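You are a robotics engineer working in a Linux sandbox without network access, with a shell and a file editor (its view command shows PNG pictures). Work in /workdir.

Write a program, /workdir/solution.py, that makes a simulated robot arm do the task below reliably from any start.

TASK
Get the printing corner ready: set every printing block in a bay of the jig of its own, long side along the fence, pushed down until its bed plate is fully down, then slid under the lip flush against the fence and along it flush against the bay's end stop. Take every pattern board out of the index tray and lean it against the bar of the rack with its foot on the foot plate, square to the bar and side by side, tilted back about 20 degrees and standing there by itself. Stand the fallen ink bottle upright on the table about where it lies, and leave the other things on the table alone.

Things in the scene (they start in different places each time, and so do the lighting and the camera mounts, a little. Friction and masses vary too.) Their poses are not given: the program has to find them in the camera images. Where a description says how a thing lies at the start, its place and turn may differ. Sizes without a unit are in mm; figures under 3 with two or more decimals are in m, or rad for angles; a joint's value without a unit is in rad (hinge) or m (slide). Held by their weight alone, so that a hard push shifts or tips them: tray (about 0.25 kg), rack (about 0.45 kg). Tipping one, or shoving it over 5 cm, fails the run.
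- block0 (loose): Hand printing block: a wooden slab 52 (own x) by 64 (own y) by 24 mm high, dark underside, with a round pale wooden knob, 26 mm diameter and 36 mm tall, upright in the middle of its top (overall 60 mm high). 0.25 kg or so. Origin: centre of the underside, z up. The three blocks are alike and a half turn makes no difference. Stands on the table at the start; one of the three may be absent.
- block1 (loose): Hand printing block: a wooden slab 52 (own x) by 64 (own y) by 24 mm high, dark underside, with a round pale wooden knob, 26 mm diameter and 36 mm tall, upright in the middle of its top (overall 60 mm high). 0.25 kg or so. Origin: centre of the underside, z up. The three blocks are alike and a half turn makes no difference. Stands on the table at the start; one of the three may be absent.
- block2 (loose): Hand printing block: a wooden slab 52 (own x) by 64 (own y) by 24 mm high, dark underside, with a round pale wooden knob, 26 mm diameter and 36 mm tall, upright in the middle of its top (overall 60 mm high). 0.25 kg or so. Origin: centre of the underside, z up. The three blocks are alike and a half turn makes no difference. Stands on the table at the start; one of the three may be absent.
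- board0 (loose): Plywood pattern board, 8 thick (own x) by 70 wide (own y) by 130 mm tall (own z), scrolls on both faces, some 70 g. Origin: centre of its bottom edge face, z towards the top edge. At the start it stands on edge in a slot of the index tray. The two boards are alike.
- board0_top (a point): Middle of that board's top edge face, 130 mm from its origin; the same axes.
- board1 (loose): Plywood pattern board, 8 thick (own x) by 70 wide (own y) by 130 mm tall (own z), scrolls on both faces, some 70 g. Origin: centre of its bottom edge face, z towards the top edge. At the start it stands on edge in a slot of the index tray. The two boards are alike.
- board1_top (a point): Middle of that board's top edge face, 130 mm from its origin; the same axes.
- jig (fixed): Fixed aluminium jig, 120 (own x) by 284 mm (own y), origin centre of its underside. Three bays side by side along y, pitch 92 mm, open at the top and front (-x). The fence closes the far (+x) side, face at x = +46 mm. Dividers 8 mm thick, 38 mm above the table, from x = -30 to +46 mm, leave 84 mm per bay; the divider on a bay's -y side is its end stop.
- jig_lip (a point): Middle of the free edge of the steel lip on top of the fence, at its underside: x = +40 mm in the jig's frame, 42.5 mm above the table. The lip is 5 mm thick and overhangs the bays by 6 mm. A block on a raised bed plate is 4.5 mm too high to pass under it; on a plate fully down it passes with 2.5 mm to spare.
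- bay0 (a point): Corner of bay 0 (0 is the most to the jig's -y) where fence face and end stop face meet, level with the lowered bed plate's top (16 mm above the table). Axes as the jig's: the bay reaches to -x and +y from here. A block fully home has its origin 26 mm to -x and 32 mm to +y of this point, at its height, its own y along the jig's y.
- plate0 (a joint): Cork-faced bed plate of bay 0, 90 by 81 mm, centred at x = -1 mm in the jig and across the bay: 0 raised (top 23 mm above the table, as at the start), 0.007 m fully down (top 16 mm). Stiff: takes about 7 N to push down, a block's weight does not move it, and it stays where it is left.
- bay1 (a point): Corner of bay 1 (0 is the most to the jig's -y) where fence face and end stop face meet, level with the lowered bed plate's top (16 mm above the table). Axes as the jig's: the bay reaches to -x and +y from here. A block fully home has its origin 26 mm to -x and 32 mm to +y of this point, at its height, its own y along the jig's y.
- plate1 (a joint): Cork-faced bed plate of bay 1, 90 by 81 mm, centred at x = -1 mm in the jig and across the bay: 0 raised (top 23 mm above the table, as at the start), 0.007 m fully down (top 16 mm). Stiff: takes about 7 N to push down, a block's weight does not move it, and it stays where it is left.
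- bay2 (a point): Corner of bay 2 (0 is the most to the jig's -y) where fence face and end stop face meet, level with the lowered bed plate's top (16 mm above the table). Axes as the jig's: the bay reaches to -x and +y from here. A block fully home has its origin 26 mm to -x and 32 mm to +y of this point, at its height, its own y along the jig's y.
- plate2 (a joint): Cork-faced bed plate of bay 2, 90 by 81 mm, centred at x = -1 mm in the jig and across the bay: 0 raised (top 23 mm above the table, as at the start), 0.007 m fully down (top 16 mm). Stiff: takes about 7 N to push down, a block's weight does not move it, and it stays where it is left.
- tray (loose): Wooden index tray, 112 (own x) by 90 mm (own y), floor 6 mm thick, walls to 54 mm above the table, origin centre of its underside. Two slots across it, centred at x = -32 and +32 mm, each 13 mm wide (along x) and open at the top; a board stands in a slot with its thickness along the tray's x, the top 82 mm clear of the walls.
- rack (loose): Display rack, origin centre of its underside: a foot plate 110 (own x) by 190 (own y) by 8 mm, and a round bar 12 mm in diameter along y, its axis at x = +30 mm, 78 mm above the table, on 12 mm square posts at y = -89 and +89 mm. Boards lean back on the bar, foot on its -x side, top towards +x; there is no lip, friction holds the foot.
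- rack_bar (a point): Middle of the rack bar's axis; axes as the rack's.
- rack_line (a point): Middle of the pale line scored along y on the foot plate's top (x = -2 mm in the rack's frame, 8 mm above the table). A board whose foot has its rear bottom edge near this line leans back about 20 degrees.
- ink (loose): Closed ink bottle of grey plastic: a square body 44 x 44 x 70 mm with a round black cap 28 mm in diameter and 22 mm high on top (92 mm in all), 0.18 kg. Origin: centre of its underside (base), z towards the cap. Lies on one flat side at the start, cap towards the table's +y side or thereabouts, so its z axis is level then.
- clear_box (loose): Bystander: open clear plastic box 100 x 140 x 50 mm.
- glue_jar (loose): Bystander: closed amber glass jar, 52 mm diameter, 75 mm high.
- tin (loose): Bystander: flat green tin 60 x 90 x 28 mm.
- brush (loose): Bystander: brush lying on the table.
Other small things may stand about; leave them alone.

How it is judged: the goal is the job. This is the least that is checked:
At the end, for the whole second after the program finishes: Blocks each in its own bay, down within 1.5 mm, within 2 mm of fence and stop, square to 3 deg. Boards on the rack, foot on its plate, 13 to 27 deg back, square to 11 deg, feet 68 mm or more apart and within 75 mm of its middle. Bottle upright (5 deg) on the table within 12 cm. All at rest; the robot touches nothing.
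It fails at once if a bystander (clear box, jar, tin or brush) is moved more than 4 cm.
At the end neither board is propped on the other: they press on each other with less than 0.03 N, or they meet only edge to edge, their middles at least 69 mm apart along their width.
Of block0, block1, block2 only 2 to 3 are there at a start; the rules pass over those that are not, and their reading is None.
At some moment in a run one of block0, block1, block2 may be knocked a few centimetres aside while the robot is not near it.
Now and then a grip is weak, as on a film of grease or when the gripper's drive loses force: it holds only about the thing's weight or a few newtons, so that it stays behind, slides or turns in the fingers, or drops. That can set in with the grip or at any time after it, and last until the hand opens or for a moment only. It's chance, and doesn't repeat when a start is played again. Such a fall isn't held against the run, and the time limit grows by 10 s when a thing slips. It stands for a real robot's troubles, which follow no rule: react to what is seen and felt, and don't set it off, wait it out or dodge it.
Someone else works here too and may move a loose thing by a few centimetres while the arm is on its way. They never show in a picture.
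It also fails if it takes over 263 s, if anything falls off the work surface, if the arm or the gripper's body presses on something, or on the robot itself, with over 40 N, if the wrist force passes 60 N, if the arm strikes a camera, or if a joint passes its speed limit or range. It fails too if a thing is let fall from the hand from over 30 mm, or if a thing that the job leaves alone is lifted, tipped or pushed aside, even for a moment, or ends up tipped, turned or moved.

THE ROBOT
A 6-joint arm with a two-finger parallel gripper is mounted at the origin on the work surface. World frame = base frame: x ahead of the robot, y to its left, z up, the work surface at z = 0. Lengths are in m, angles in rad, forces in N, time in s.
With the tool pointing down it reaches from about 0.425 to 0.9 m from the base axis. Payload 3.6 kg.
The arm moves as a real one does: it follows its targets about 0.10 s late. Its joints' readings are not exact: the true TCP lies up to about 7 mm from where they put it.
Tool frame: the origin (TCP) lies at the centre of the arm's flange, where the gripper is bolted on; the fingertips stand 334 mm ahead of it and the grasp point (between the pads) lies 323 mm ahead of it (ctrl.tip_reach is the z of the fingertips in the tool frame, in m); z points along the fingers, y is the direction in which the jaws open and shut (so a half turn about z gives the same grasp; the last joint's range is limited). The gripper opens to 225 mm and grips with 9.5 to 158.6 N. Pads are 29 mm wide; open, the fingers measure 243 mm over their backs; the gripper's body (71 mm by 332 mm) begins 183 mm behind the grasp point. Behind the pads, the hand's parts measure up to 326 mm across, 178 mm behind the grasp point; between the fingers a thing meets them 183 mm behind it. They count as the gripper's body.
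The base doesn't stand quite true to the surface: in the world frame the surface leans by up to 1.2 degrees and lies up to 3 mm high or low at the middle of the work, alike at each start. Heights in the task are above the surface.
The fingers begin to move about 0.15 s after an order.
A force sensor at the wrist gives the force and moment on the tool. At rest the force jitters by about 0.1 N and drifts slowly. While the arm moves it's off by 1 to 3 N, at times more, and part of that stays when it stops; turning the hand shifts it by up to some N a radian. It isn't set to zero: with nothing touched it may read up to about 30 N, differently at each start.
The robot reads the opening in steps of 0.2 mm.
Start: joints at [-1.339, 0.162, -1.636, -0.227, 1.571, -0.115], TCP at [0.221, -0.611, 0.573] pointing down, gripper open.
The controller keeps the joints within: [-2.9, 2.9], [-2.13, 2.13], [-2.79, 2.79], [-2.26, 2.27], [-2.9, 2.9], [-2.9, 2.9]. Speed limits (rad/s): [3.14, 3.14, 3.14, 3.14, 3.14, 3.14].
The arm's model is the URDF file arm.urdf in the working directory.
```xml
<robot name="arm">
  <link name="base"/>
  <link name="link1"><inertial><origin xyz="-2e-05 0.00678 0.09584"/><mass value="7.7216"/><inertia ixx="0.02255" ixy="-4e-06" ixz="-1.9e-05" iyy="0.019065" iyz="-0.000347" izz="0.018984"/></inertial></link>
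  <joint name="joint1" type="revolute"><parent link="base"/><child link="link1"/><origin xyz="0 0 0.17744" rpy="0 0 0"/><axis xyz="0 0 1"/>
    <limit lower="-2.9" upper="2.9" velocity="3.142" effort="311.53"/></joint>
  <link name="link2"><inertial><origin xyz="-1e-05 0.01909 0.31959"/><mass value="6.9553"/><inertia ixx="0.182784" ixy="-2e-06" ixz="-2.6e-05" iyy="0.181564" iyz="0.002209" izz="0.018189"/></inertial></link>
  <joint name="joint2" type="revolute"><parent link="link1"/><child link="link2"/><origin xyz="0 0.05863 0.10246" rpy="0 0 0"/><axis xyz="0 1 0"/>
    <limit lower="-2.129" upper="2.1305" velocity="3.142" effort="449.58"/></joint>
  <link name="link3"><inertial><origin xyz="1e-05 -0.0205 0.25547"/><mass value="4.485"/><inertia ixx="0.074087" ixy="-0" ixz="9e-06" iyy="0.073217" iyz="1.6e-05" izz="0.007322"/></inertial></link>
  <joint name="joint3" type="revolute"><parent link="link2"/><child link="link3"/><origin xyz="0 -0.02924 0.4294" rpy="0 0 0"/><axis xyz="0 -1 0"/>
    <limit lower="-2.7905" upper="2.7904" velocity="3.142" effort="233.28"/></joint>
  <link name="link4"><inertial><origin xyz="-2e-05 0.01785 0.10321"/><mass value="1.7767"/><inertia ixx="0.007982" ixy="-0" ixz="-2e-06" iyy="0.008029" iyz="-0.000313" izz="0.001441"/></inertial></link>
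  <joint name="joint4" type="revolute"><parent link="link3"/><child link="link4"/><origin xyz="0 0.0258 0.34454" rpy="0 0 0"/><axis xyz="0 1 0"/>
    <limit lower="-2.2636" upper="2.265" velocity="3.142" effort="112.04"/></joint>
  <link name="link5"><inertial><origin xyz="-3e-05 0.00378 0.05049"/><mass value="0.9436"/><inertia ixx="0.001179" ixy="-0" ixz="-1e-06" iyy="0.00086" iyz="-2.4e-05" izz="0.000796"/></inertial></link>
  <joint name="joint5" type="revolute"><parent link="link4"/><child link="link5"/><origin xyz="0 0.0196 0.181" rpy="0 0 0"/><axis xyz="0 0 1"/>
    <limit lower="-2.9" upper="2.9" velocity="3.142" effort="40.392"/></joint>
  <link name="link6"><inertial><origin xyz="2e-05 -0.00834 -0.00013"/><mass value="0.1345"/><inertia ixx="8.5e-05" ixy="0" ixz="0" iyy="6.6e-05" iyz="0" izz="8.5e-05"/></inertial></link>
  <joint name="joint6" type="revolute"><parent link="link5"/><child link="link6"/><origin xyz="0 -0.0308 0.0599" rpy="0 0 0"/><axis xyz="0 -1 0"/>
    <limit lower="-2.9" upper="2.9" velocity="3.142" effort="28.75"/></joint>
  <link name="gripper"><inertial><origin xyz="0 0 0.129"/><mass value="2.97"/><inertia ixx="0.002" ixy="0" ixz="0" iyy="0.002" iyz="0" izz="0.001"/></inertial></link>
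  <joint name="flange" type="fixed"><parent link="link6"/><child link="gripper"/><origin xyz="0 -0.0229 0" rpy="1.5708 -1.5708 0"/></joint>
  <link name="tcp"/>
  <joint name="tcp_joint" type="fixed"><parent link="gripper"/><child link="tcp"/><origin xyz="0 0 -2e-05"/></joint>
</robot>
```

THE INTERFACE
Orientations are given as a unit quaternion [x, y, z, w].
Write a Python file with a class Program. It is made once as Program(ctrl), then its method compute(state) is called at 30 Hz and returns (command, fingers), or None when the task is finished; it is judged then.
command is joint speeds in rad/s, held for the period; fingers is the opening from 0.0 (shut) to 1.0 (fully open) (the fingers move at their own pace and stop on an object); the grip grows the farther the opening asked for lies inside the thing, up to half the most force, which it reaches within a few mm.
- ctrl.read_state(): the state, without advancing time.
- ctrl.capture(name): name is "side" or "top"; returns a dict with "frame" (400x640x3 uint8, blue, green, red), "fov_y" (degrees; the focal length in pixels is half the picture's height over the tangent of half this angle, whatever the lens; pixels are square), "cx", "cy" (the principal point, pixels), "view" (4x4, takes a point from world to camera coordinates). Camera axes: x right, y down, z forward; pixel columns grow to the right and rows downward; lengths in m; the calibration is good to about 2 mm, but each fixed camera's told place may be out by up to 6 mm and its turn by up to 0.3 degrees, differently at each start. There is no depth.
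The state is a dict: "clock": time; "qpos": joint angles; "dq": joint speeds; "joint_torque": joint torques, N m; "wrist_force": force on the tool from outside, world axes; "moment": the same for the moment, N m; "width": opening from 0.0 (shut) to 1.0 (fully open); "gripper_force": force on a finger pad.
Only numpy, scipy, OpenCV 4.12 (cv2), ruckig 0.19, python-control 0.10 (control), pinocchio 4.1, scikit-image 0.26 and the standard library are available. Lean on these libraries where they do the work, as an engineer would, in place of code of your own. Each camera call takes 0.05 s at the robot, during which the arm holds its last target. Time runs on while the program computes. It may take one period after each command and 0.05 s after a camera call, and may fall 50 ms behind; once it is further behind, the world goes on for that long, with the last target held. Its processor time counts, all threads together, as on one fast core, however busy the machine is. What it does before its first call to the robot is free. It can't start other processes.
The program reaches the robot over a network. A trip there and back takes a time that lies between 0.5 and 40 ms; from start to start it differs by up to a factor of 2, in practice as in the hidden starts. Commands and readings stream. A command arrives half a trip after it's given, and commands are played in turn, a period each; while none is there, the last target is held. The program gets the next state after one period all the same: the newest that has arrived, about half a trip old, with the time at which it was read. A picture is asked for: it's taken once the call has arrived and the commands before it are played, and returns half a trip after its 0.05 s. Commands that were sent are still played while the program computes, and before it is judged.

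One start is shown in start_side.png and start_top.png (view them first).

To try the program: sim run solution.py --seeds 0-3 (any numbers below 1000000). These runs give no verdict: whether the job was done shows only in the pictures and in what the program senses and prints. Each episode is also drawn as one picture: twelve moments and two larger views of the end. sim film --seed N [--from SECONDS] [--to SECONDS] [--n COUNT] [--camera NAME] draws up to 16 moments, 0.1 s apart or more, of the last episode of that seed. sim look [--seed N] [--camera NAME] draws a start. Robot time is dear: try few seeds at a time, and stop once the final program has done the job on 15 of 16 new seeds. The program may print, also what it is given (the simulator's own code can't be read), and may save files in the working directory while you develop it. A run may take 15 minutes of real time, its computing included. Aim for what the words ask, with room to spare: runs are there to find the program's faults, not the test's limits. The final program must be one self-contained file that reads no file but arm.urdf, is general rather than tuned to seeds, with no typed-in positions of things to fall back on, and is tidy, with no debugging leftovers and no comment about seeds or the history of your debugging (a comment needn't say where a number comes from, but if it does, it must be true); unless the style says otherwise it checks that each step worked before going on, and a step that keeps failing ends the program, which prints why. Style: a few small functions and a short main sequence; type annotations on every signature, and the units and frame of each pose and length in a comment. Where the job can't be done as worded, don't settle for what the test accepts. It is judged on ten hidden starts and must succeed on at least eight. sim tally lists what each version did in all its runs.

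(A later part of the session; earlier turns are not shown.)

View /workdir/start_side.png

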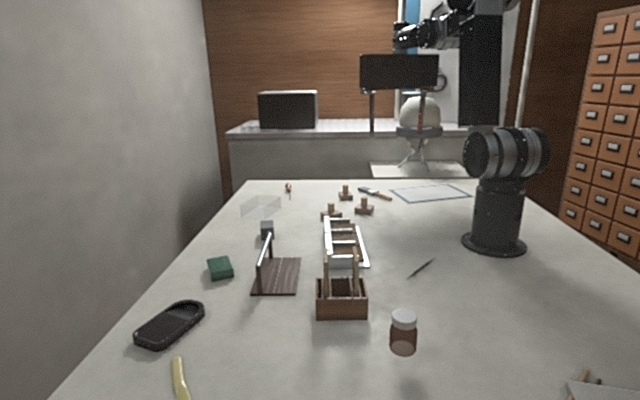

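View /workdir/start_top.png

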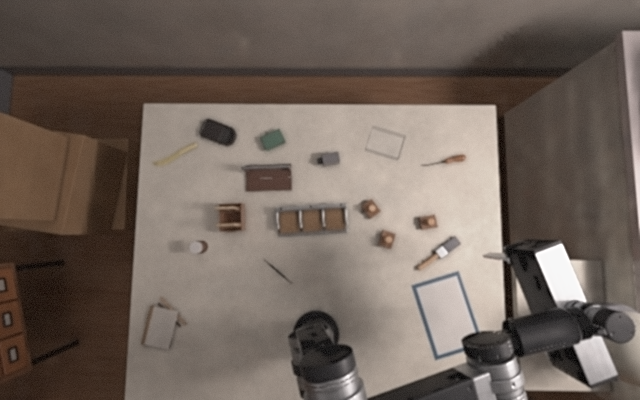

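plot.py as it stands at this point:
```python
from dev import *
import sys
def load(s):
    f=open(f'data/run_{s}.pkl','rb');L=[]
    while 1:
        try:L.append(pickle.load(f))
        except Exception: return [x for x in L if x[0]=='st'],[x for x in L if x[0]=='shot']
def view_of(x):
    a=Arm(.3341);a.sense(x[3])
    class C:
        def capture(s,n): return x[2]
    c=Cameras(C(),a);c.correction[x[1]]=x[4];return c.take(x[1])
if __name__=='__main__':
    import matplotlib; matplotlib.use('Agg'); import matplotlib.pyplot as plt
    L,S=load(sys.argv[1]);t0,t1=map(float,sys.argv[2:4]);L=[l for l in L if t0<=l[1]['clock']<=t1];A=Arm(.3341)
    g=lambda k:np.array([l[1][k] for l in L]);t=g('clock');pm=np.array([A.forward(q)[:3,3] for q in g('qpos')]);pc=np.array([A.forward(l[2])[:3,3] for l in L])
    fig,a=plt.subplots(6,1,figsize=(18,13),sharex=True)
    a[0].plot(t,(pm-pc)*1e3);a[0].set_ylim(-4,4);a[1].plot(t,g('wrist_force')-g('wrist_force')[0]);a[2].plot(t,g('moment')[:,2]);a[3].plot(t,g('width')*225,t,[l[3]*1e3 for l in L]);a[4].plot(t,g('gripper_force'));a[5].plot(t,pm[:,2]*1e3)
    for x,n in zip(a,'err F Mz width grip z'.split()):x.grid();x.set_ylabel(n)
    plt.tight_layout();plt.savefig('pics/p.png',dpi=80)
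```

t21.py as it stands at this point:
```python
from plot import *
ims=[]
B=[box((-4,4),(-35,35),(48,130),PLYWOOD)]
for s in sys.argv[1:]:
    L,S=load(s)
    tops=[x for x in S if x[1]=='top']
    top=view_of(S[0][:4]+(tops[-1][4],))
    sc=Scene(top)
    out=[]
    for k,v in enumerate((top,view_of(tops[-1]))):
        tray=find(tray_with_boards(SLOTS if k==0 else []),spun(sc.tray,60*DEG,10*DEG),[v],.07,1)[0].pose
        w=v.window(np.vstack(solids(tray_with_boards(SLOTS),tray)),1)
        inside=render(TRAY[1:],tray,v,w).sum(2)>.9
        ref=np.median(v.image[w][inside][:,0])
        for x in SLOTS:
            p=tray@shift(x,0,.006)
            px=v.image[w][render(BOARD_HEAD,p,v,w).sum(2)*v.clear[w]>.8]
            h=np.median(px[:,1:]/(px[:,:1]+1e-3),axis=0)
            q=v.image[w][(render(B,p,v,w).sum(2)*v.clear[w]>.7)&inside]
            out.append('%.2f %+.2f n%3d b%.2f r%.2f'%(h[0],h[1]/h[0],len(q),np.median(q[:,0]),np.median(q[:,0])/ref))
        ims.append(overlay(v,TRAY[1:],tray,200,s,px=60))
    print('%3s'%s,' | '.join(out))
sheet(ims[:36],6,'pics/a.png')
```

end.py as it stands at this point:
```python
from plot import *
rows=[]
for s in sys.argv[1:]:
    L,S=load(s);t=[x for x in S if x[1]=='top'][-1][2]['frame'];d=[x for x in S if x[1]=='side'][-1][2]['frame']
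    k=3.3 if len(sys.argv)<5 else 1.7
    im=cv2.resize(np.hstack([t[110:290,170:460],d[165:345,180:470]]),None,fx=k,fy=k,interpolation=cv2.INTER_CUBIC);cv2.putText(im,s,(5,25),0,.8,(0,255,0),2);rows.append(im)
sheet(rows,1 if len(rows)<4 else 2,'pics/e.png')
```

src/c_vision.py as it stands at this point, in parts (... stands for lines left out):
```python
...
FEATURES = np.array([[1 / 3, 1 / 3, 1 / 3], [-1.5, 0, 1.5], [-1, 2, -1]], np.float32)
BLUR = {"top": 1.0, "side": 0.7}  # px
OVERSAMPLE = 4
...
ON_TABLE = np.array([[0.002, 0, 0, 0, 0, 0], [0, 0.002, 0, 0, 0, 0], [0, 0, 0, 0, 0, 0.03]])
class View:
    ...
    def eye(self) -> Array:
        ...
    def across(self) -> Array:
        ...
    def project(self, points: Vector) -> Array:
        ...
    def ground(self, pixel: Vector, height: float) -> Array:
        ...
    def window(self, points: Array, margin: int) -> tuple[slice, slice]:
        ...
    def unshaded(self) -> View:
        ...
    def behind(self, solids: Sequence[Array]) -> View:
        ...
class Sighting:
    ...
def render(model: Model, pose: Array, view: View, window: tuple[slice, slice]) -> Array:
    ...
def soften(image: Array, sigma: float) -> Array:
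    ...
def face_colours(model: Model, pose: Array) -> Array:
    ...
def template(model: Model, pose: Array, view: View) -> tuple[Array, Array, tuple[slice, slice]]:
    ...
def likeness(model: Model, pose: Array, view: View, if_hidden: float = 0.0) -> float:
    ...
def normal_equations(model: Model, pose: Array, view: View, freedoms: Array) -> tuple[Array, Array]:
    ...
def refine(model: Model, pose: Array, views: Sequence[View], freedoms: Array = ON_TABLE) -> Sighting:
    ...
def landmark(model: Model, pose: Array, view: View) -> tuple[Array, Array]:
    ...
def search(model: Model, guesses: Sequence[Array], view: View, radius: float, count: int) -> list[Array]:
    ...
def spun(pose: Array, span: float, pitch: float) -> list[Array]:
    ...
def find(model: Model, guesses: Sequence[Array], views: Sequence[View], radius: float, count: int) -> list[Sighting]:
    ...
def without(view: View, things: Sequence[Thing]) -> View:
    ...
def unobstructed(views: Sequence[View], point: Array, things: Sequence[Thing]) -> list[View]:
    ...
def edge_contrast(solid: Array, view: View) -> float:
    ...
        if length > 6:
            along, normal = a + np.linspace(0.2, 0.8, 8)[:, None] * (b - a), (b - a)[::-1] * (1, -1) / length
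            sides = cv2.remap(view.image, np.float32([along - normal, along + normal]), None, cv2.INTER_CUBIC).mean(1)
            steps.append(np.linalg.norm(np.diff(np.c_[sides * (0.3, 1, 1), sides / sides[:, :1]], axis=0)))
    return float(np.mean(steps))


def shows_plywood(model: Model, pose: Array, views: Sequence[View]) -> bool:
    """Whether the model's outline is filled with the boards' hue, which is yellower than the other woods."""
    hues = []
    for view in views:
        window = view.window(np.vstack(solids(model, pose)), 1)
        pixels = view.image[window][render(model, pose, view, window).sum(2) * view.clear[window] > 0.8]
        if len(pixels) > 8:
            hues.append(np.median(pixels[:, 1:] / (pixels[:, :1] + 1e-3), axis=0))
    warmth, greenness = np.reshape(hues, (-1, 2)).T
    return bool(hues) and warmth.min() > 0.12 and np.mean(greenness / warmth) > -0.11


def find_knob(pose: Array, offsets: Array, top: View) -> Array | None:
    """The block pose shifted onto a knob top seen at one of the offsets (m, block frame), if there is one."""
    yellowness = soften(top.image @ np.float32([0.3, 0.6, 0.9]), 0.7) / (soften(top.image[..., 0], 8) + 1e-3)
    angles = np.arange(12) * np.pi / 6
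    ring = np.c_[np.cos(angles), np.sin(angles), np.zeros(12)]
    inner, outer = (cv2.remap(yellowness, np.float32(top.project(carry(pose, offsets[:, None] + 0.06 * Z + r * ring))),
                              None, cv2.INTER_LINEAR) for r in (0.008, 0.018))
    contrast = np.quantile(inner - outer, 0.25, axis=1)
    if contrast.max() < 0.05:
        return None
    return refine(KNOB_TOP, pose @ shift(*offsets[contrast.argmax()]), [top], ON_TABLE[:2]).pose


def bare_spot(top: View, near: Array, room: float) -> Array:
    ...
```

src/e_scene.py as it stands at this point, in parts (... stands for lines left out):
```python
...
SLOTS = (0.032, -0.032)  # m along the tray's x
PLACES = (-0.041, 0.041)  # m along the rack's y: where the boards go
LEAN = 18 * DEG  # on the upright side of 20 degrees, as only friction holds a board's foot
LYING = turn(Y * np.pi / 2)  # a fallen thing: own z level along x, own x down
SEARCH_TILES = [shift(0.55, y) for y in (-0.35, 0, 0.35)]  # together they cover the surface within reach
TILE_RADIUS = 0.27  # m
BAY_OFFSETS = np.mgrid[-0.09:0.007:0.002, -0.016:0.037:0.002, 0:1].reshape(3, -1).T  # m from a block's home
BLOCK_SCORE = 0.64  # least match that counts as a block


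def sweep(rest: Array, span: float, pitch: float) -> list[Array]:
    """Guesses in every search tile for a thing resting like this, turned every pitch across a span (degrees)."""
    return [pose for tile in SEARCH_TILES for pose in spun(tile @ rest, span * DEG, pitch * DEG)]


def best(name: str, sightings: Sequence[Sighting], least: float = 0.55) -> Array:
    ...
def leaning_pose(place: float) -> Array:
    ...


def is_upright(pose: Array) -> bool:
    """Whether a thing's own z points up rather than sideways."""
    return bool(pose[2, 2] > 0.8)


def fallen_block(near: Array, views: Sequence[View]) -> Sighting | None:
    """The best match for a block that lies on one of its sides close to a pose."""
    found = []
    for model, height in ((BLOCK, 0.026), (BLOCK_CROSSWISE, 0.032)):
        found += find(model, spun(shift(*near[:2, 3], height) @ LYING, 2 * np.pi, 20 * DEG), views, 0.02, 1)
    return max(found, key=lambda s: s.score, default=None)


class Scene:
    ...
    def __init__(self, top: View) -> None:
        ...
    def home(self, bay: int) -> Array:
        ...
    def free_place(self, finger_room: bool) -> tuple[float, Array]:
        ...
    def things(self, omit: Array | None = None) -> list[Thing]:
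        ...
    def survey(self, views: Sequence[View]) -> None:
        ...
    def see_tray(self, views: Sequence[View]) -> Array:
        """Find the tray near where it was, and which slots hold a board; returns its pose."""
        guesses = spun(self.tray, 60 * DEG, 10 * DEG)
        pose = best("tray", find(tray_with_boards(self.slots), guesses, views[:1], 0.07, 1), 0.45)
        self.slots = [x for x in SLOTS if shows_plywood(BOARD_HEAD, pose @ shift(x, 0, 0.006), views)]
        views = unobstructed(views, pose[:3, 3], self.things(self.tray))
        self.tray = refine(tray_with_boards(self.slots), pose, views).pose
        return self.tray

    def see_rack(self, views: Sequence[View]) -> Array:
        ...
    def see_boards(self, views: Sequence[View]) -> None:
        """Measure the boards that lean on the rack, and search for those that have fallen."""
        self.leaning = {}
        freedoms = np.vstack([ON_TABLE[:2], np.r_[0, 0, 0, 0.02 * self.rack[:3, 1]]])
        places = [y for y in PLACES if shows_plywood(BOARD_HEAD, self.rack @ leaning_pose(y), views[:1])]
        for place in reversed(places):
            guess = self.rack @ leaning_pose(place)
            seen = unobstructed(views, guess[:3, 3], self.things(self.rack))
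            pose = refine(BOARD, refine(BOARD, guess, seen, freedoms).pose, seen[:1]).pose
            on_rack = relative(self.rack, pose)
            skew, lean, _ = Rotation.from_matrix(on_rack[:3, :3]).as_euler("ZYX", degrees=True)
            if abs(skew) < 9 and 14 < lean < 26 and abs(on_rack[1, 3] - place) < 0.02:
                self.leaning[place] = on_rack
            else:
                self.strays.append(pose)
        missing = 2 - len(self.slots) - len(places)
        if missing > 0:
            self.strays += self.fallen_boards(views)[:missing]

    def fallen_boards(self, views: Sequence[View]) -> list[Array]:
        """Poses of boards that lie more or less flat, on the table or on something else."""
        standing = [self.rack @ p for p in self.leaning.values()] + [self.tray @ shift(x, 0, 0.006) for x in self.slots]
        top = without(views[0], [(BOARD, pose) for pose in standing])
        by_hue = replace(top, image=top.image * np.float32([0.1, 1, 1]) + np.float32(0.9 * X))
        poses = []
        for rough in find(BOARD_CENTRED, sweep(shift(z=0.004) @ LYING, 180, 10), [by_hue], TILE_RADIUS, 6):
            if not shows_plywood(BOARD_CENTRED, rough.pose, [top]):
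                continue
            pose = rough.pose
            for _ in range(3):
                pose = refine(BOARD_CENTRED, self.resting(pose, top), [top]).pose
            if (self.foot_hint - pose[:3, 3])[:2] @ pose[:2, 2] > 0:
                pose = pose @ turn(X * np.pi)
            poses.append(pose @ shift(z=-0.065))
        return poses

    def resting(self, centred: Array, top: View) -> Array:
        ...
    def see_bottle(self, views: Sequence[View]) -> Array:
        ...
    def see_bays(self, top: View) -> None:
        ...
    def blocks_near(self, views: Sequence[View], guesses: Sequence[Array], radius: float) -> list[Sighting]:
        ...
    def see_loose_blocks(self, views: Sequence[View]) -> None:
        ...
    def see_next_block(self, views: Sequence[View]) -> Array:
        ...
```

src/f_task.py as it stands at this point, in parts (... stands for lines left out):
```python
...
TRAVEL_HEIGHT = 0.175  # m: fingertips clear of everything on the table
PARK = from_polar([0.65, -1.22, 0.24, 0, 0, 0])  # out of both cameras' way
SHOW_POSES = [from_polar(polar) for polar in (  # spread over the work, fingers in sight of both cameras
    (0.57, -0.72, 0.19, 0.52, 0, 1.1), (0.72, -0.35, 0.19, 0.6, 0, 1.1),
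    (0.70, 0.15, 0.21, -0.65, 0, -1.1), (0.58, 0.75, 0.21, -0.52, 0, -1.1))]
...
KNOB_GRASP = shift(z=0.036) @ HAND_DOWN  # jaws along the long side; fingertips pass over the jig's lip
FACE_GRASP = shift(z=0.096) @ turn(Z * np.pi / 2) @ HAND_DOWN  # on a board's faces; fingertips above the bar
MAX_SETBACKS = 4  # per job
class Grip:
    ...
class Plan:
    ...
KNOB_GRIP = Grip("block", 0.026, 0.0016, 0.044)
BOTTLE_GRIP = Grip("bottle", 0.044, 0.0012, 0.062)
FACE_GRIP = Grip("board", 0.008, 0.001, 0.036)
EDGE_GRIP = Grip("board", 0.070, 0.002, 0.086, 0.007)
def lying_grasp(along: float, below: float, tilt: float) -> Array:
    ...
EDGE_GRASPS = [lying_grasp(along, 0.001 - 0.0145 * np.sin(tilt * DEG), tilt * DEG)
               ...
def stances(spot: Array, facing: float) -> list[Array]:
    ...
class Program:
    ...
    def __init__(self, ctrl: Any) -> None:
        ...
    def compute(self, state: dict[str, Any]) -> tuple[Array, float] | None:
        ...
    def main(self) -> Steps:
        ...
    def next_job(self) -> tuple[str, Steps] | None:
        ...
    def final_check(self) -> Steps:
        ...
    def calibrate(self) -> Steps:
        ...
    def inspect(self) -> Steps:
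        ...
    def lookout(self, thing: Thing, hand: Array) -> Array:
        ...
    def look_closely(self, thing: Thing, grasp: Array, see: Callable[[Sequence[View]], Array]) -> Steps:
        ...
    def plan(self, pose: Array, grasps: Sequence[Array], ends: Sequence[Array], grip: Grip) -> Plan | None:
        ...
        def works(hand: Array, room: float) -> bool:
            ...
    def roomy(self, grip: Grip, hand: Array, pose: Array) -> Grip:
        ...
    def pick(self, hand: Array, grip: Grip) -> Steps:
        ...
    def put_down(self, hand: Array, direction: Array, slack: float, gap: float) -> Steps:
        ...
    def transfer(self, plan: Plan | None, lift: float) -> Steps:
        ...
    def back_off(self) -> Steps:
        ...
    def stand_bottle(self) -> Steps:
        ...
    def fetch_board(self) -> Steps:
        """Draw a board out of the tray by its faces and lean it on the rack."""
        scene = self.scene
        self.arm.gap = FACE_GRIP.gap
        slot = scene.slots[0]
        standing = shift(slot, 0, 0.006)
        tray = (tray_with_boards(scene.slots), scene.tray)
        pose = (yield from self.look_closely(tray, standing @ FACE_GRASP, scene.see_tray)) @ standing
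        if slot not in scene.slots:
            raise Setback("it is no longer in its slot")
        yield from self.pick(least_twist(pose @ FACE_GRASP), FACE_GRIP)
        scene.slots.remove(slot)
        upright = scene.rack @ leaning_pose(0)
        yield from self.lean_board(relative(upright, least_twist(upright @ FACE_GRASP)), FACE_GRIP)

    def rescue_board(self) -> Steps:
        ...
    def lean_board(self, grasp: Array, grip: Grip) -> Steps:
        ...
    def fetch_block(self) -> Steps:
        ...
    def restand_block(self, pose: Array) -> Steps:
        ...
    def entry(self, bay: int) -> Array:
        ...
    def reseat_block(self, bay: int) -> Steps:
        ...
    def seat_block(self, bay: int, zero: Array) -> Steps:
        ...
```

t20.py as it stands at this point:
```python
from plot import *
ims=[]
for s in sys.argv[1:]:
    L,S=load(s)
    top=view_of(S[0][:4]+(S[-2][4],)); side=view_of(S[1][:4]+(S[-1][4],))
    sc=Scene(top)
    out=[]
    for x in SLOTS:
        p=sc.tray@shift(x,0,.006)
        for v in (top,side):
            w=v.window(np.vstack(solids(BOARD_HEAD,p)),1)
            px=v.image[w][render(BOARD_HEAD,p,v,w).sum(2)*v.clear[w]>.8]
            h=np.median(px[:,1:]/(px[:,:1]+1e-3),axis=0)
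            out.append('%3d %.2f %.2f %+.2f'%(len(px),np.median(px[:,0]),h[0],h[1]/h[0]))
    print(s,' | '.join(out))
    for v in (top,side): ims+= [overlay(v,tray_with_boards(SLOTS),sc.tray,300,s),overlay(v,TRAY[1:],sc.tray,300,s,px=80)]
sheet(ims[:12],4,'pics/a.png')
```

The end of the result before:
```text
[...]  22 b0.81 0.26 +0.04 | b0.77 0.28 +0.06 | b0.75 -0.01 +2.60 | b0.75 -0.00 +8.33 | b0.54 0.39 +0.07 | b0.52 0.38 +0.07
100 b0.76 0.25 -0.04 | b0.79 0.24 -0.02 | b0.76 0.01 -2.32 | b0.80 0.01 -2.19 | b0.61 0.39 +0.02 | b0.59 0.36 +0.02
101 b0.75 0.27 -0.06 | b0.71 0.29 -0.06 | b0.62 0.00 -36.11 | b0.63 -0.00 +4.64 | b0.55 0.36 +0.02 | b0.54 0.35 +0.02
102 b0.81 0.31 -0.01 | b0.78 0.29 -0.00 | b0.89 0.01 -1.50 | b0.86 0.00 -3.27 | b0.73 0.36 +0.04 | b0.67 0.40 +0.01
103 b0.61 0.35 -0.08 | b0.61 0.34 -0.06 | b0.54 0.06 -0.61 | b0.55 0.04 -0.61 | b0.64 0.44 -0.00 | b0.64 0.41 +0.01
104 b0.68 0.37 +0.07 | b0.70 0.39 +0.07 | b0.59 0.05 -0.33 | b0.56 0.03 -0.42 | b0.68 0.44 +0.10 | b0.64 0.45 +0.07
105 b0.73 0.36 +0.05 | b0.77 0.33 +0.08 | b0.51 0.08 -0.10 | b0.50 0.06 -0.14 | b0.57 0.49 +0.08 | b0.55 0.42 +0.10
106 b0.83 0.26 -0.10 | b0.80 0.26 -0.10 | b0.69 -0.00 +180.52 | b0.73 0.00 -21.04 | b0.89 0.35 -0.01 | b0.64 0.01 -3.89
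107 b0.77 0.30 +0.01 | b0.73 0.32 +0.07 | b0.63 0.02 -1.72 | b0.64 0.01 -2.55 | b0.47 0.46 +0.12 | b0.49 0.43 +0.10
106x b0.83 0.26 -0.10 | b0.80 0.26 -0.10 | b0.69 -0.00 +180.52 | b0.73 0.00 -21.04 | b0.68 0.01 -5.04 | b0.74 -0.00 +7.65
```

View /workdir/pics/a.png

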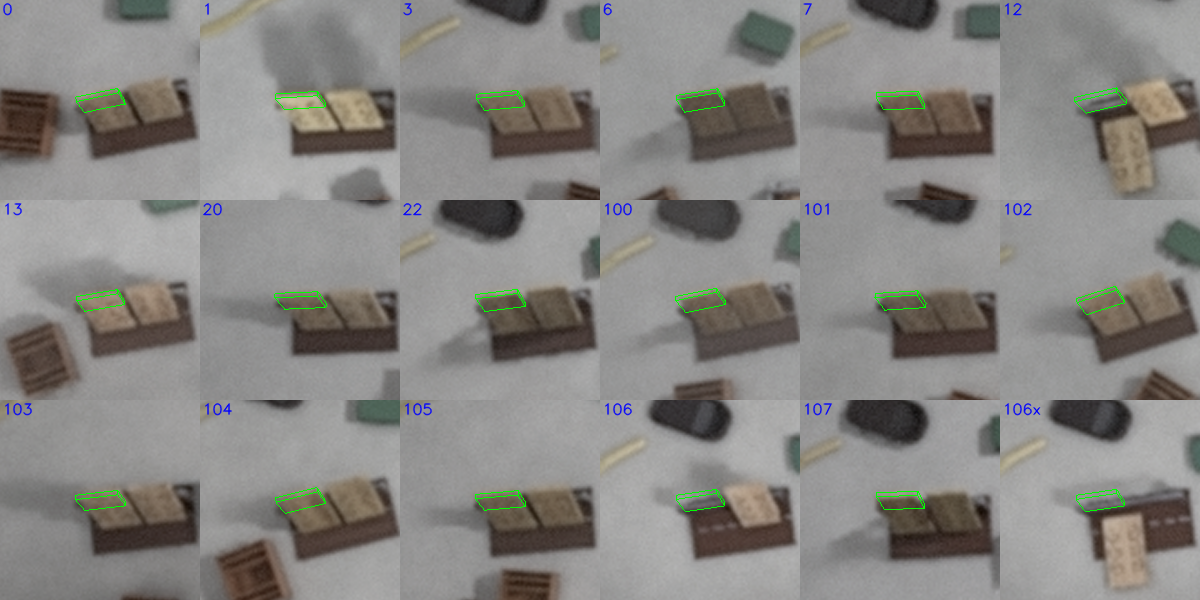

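```bash
cd /workdir && python - <<'E'
import re
p='src/c_vision.py'; s=open(p).read()
a=s.index('def shows_plywood'); b=s.index('def find_knob')
s=s[:a]+'''def tone(model: Model, pose: Array, view: View) -> tuple[float, float, float]:
    """Brightness, warmth and yellowness inside the model's outline, all 0 if it is hidden.
    Wood is warm, and plywood is the only wood here whose yellowness is above 0."""
    window = view.window(np.vstack(solids(model, pose)), 1)
    pixels = view.image[window][render(model, pose, view, window).sum(2) * view.clear[window] > 0.8]
    if len(pixels) < 8:
        return 0.0, 0.0, 0.0
    warmth, greenness = np.median(pixels[:, 1:] / (pixels[:, :1] + 1e-3), axis=0)
    return np.median(pixels[:, 0]), warmth, greenness / max(warmth, 0.01) + 0.12


'''+s[b:]
open(p,'w').write(s)
p='src/e_scene.py'; s=open(p).read()
s=s.replace('''        """Find the tray near where it was, and which slots hold a board; returns its pose."""''','''        """Find the tray near where it was, and any board that has stayed behind in it; returns its pose."""''')
s=s.replace('''[x for x in SLOTS if shows_plywood(BOARD_HEAD, pose @ shift(x, 0, 0.006), views)]''','''[x for x in SLOTS if x in self.slots or holds_board(pose, x, views[0])]''')
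s=s.replace('''if shows_plywood(BOARD_HEAD, self.rack @ leaning_pose(y), views[:1])]''','''if tone(BOARD_HEAD, self.rack @ leaning_pose(y), views[0])[1] > WOOD_WARMTH]''')
s=s.replace('''            if not shows_plywood(BOARD_CENTRED, rough.pose, [top]):
''','''            _, warmth, yellowness = tone(BOARD_CENTRED, rough.pose, top)
            if warmth < WOOD_WARMTH or yellowness < 0:
''')
s=s.replace('''BLOCK_SCORE = 0.64  # least match that counts as a block
''','''BLOCK_SCORE = 0.64  # least match that counts as a block
WOOD_WARMTH = 0.17  # least warmth that tells wood from the grey table
''')
s=s.replace('''def fallen_block(''','''def holds_board(tray: Array, slot: float, top: View) -> bool:
    """Whether a slot (m along the tray's x) looks paler and yellower than the inside of the tray."""
    brightness, _, yellowness = tone(tray_with_boards([slot])[-1:], tray, top)
    return brightness > (1.2 - 3 * yellowness) * tone(TRAY[1:], tray, top)[0]


def fallen_block(''')
open(p,'w').write(s)
p='src/f_task.py'; s=open(p).read()
s=s.replace('''        if slot not in scene.slots:
            raise Setback("it is no longer in its slot")
        yield from self.pick(least_twist(pose @ FACE_GRASP), FACE_GRIP)
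        scene.slots.remove(slot)
''','''        scene.slots.remove(slot)
        yield from self.pick(least_twist(pose @ FACE_GRASP), FACE_GRIP)
''')
open(p,'w').write(s)
E
cat > t21.py <<'E'
from plot import *
for s in sys.argv[1:]:
    L,S=load(s)
    tops=[x for x in S if x[1]=='top']
    top=view_of(S[0][:4]+(tops[-1][4],))
    sc=Scene(top)
    out=[]
    for k,v in enumerate((top,view_of(tops[-1]))):
      for sl in (SLOTS,[]):
        tray=find(tray_with_boards(sl),spun(sc.tray,60*DEG,10*DEG),[v],.07,1)
        if not tray: out.append('NONE');continue
        out.append('(%.2f %.0f)'%(tray[0].score,1e3*apart(tray[0].pose,sc.tray)));tray=tray[0].pose
        for x in SLOTS:
            b,_,y=tone(tray_with_boards([x])[-1:],tray,v);out.append('%+.2f'%(b/tone(TRAY[1:],tray,v)[0]-1.2+3*y))
      out.append('|')
    print('%3s'%s,' '.join(out))
E
python t21.py 10 11 0 1 3 6 7 12 13 20 22 100 101 102 103 104 105 106 107 110 111
```

```text
 10 (0.87 0) +0.65 +0.80 (0.76 1) +0.67 +0.77 | (0.88 0) +0.63 +0.81 (0.76 2) +0.63 +0.77 |
 11 (0.93 0) +1.62 +1.30 (0.85 0) +1.58 +1.28 | (0.87 0) +1.53 +1.14 (0.82 0) +1.50 +1.12 |
  0 (0.88 0) +1.28 +1.34 (0.80 2) +1.10 +1.24 | (0.86 7) -0.54 -0.52 (0.91 6) -0.55 -0.52 |
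  1 (0.90 0) +2.46 +2.30 (0.79 1) +2.48 +2.28 | (0.88 6) -0.25 -0.55 (0.93 6) -0.26 -0.56 |
  3 (0.87 0) +1.21 +1.11 (0.77 1) +1.21 +1.12 | (0.83 6) -0.53 -0.21 (0.90 5) -0.53 -0.23 |
  6 (0.88 0) +0.38 +0.62 (0.85 3) +0.17 +0.37 | (0.81 10) -0.33 -0.31 (0.90 9) -0.31 -0.29 |
  7 (0.86 0) +1.53 +1.28 (0.76 1) +1.47 +1.27 | (0.82 4) -0.62 -0.38 (0.89 4) -0.62 -0.40 |
 12 (0.86 0) +1.69 +1.91 (0.73 1) +1.66 +1.86 | (0.84 4) -0.49 -0.54 (0.89 4) -0.48 -0.53 |
 13 (0.91 0) +0.52 +0.58 (0.75 1) +0.52 +0.58 | (0.85 9) -0.42 -0.40 (0.90 8) -0.38 -0.40 |
 20 (0.87 0) +1.03 +0.83 (0.76 4) +0.94 +0.83 | (0.82 6) -0.76 -0.61 (0.91 6) -0.76 -0.61 |
 22 (0.88 0) +1.41 +1.34 (0.76 2) +1.31 +1.29 | (0.84 4) -0.46 -0.49 (0.92 3) -0.51 -0.48 |
100 (0.85 0) +0.68 +0.90 (0.69 1) +0.69 +0.90 | (0.77 3) -0.47 -0.49 (0.76 3) -0.48 -0.50 |
101 (0.85 0) +0.77 +0.64 (0.77 3) +0.75 +0.65 | (0.80 4) -0.59 -0.35 (0.87 3) -0.64 -0.34 |
102 (0.87 0) +1.12 +1.03 (0.75 2) +1.10 +1.08 | (0.86 6) -0.30 -0.31 (0.91 5) -0.35 -0.35 |
103 (0.93 0) +1.11 +1.05 (0.81 1) +1.13 +1.06 | (0.90 6) -0.34 -0.37 (0.94 6) -0.37 -0.38 |
104 (0.88 0) +0.77 +0.90 (0.82 2) +0.69 +0.71 | (0.83 4) -0.42 -0.40 (0.91 4) -0.42 -0.38 |
105 (0.86 0) +1.27 +1.40 (0.78 2) +1.22 +1.39 | (0.82 10) -0.52 -0.36 (0.89 9) -0.52 -0.37 |
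106 (0.91 0) +1.20 +1.06 (0.77 2) +1.19 +1.03 | (0.89 1) -0.55 +1.24 (0.86 1) -0.53 +1.24 |
107 (0.90 0) +1.45 +1.50 (0.78 2) +1.42 +1.47 | (0.86 5) -0.54 -0.46 (0.93 4) -0.60 -0.47 |
110 (0.88 0) +1.44 +1.25 (0.78 1) +1.38 +1.24 | (0.88 0) +1.36 +1.18 (0.78 2) +1.34 +1.18 |
111 (0.89 0) +1.21 +1.20 (0.80 2) +1.23 +1.20 | (0.89 0) +1.24 +1.27 (0.80 2) +1.24 +1.26 |
```

```bash
cd /workdir && cat > t23.py <<'E'
from plot import *
ims=[]
for s in sys.argv[1:]:
    L,S=load(s)
    tops=[x for x in S if x[1]=='top']
    top=view_of(S[0][:4]+(tops[-1][4],)); sc=Scene(top)
    for x in [tops[0]]+tops[6:10]+[tops[-1]]:
        v=view_of(x[:4]+(tops[-1][4],));v=replace(v,clear=v.clear*0+1)
        ims.append(overlay(v,TRAY[1:],sc.tray,200,'%s %.0f'%(s,x[3]['clock']),px=60))
sheet(ims,6,'pics/a.png')
E
python t23.py 0 105 13; python plot.py 0 46 56; python end.py 0
```

View /workdir/pics/a.png

View /workdir/pics/p.png

View /workdir/pics/e.png

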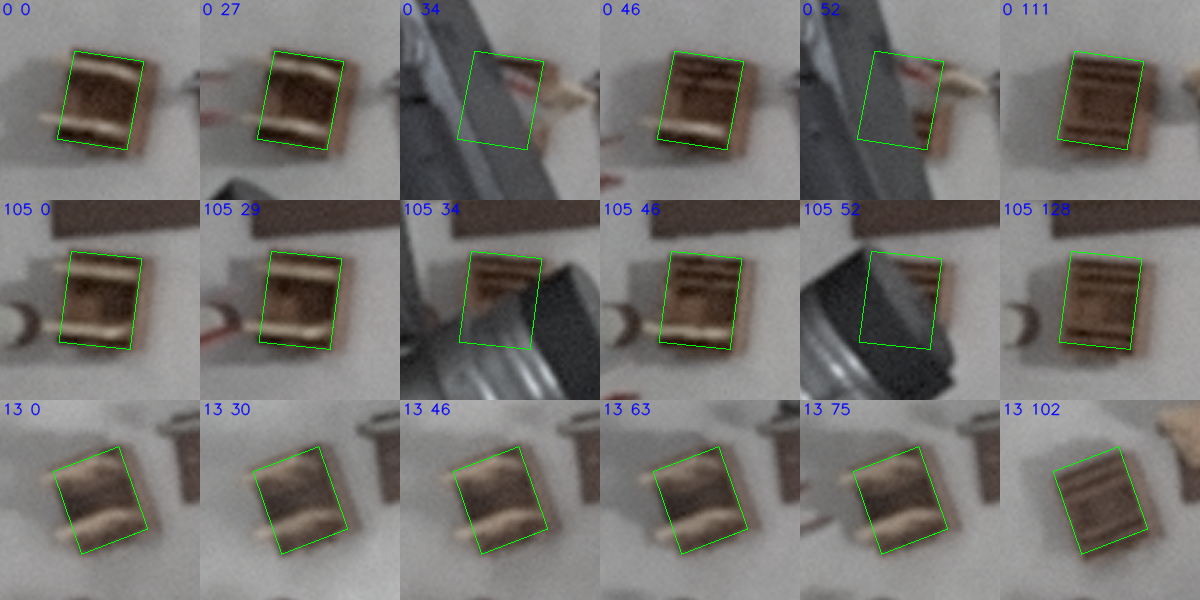

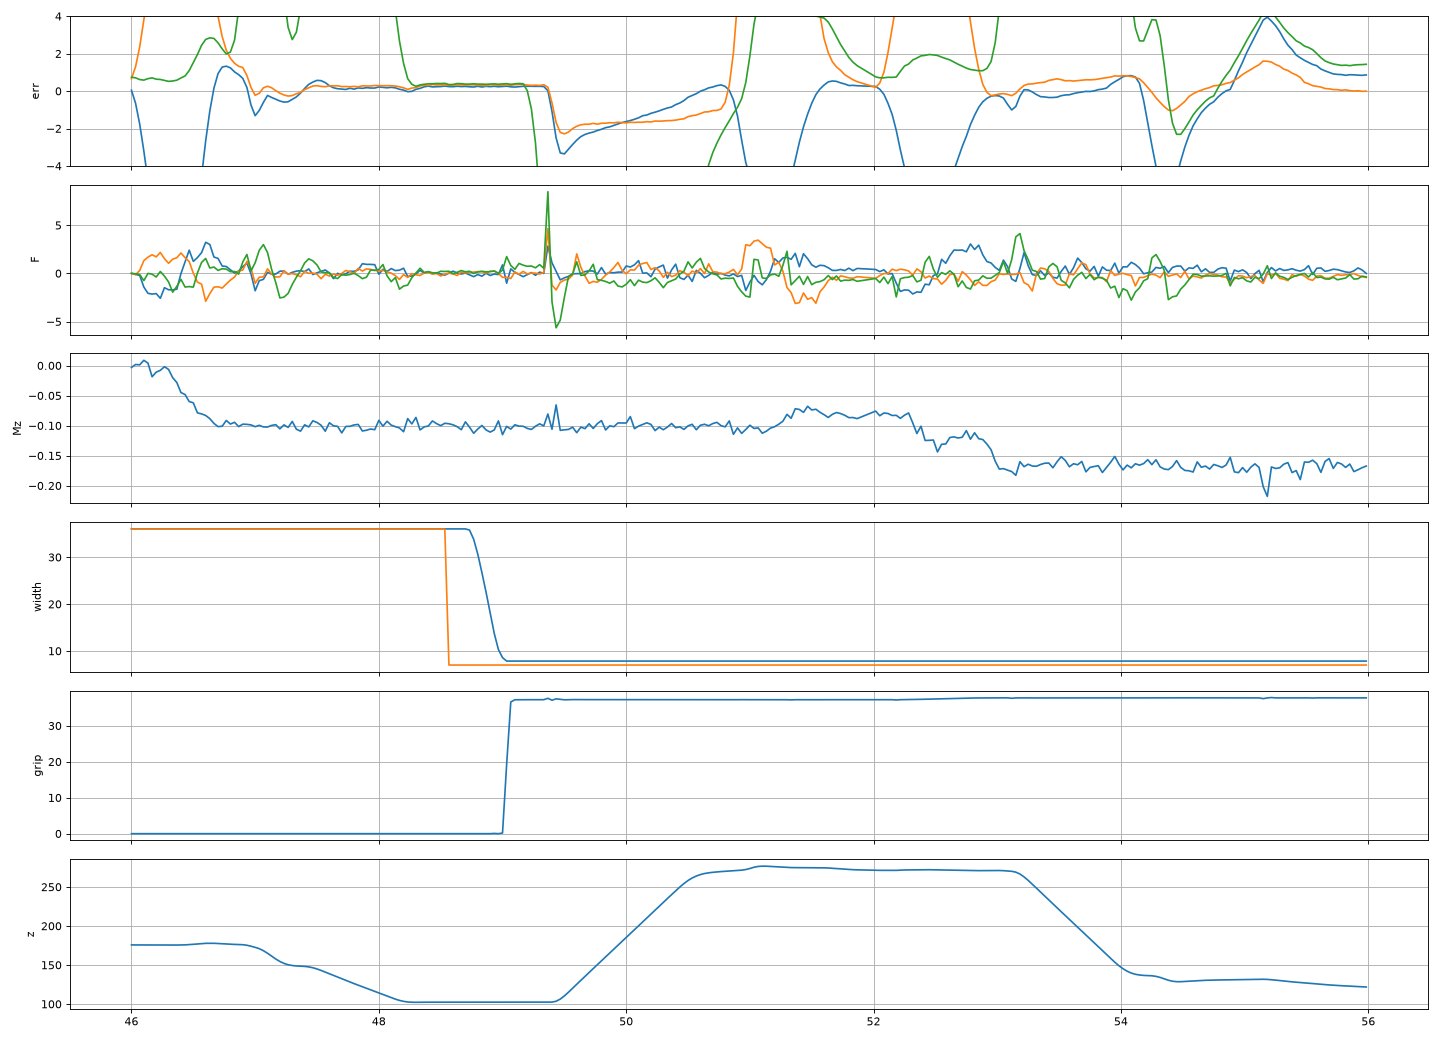

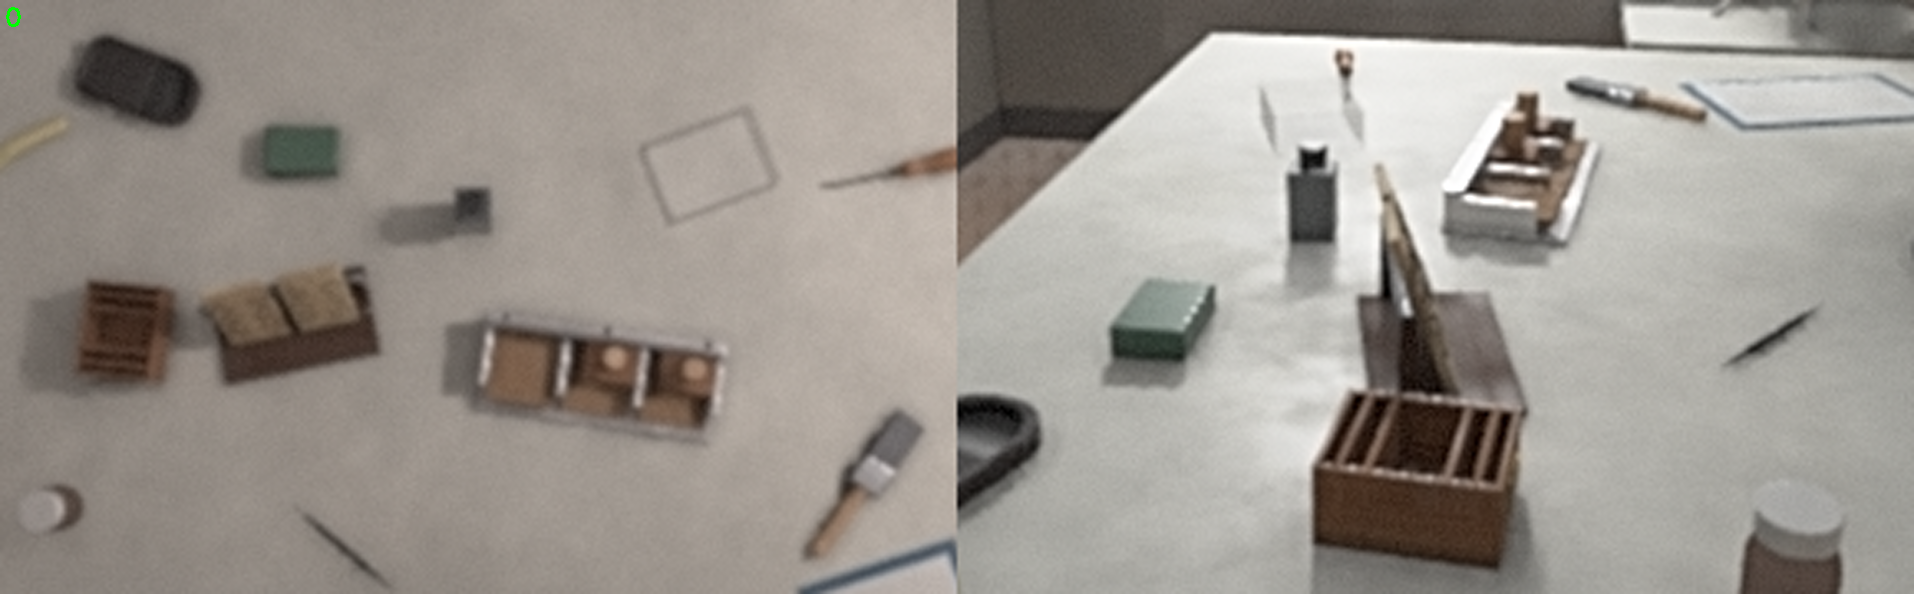

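```bash
cd /workdir && cat > seat.py <<'E'
from plot import *
import matplotlib; matplotlib.use('Agg'); import matplotlib.pyplot as plt
args=sys.argv[1:];n=len(args)//3
fig,a=plt.subplots(4,n,figsize=(9*n,12),sharex='col',squeeze=False)
for k in range(n):
    s,t0,t1=args[3*k],float(args[3*k+1]),float(args[3*k+2])
    L,S=load(s);tops=[x for x in S if x[1]=='top'];sc=Scene(view_of(S[0][:4]+(tops[-1][4],)))
    L=[l for l in L if t0<=l[1]['clock']<=t1];A=Arm(.3341);g=lambda k:np.array([l[1][k] for l in L]);t=g('clock')
    H=[A.forward(q) for q in g('qpos')];b=min(range(3),key=lambda b:apart(sc.home(b),H[-1]));R=np.array([relative(sc.home(b)@shift(z=.036),h) for h in H])
    a[0,k].plot(t,R[:,:3,3]*1e3);a[0,k].set_ylim(-20,20);a[1,k].plot(t,(g('wrist_force')-g('wrist_force')[0])@sc.jig[:3,:3]);a[2,k].plot(t,g('moment')[:,2]-g('moment')[0,2]);a[3,k].plot(t,[wrap(heading(r[:3,0]),np.pi)/DEG for r in R])
    for x in a[:,k]:x.grid()
plt.tight_layout();plt.savefig('pics/p.png',dpi=80)
E
python seat.py 0 72 86 0 95 110; grep -h corner out/10[0-5].txt out/2[02].txt
```

View /workdir/pics/p.png

```text
    [93.8] corner [ 4.3 -0.3  5.8] yaw 4.6
    [114.2] corner [ 4.5 -0.5  7.2] yaw -1.5
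    [135.9] corner [ 6.6 -0.5  0.9] yaw -0.6
    [95.3] corner [5.5 1.4 0.7] yaw -3.0
    [117.3] corner [ 1.3  1.2 -2.3] yaw 1.7
    [82.0] corner [1.7 0.8 1.4] yaw -3.2
    [103.6] corner [3.3 0.7 0.4] yaw -2.7
    [94.3] corner [2.5 1.6 1.2] yaw -1.3
    [117.0] corner [2.2 1.4 0.9] yaw 5.5
    [137.5] corner [-1.3  1.2  0.8] yaw 1.1
    [82.3] corner [ 0.1 -0.5  0.8] yaw 4.0
    [111.5] corner [-0.2 -0.7  0.4] yaw 3.5
    [83.0] corner [ 2.1 -1.   1.4] yaw -3.1
    [104.1] corner [ 0.2 -1.5  0.6] yaw 2.0
    [124.6] corner [ 0.1 -1.4  0.4] yaw -2.3
    [83.8] corner [1.8 0.2 0.6] yaw -4.9
    [103.8] corner [ 2.1 -0.1  0.6] yaw -0.5
    [83.1] corner [ 5.5 -1.   1.4] yaw 0.2
    [104.8] corner [ 4.9 -1.   0.6] yaw -3.2
```

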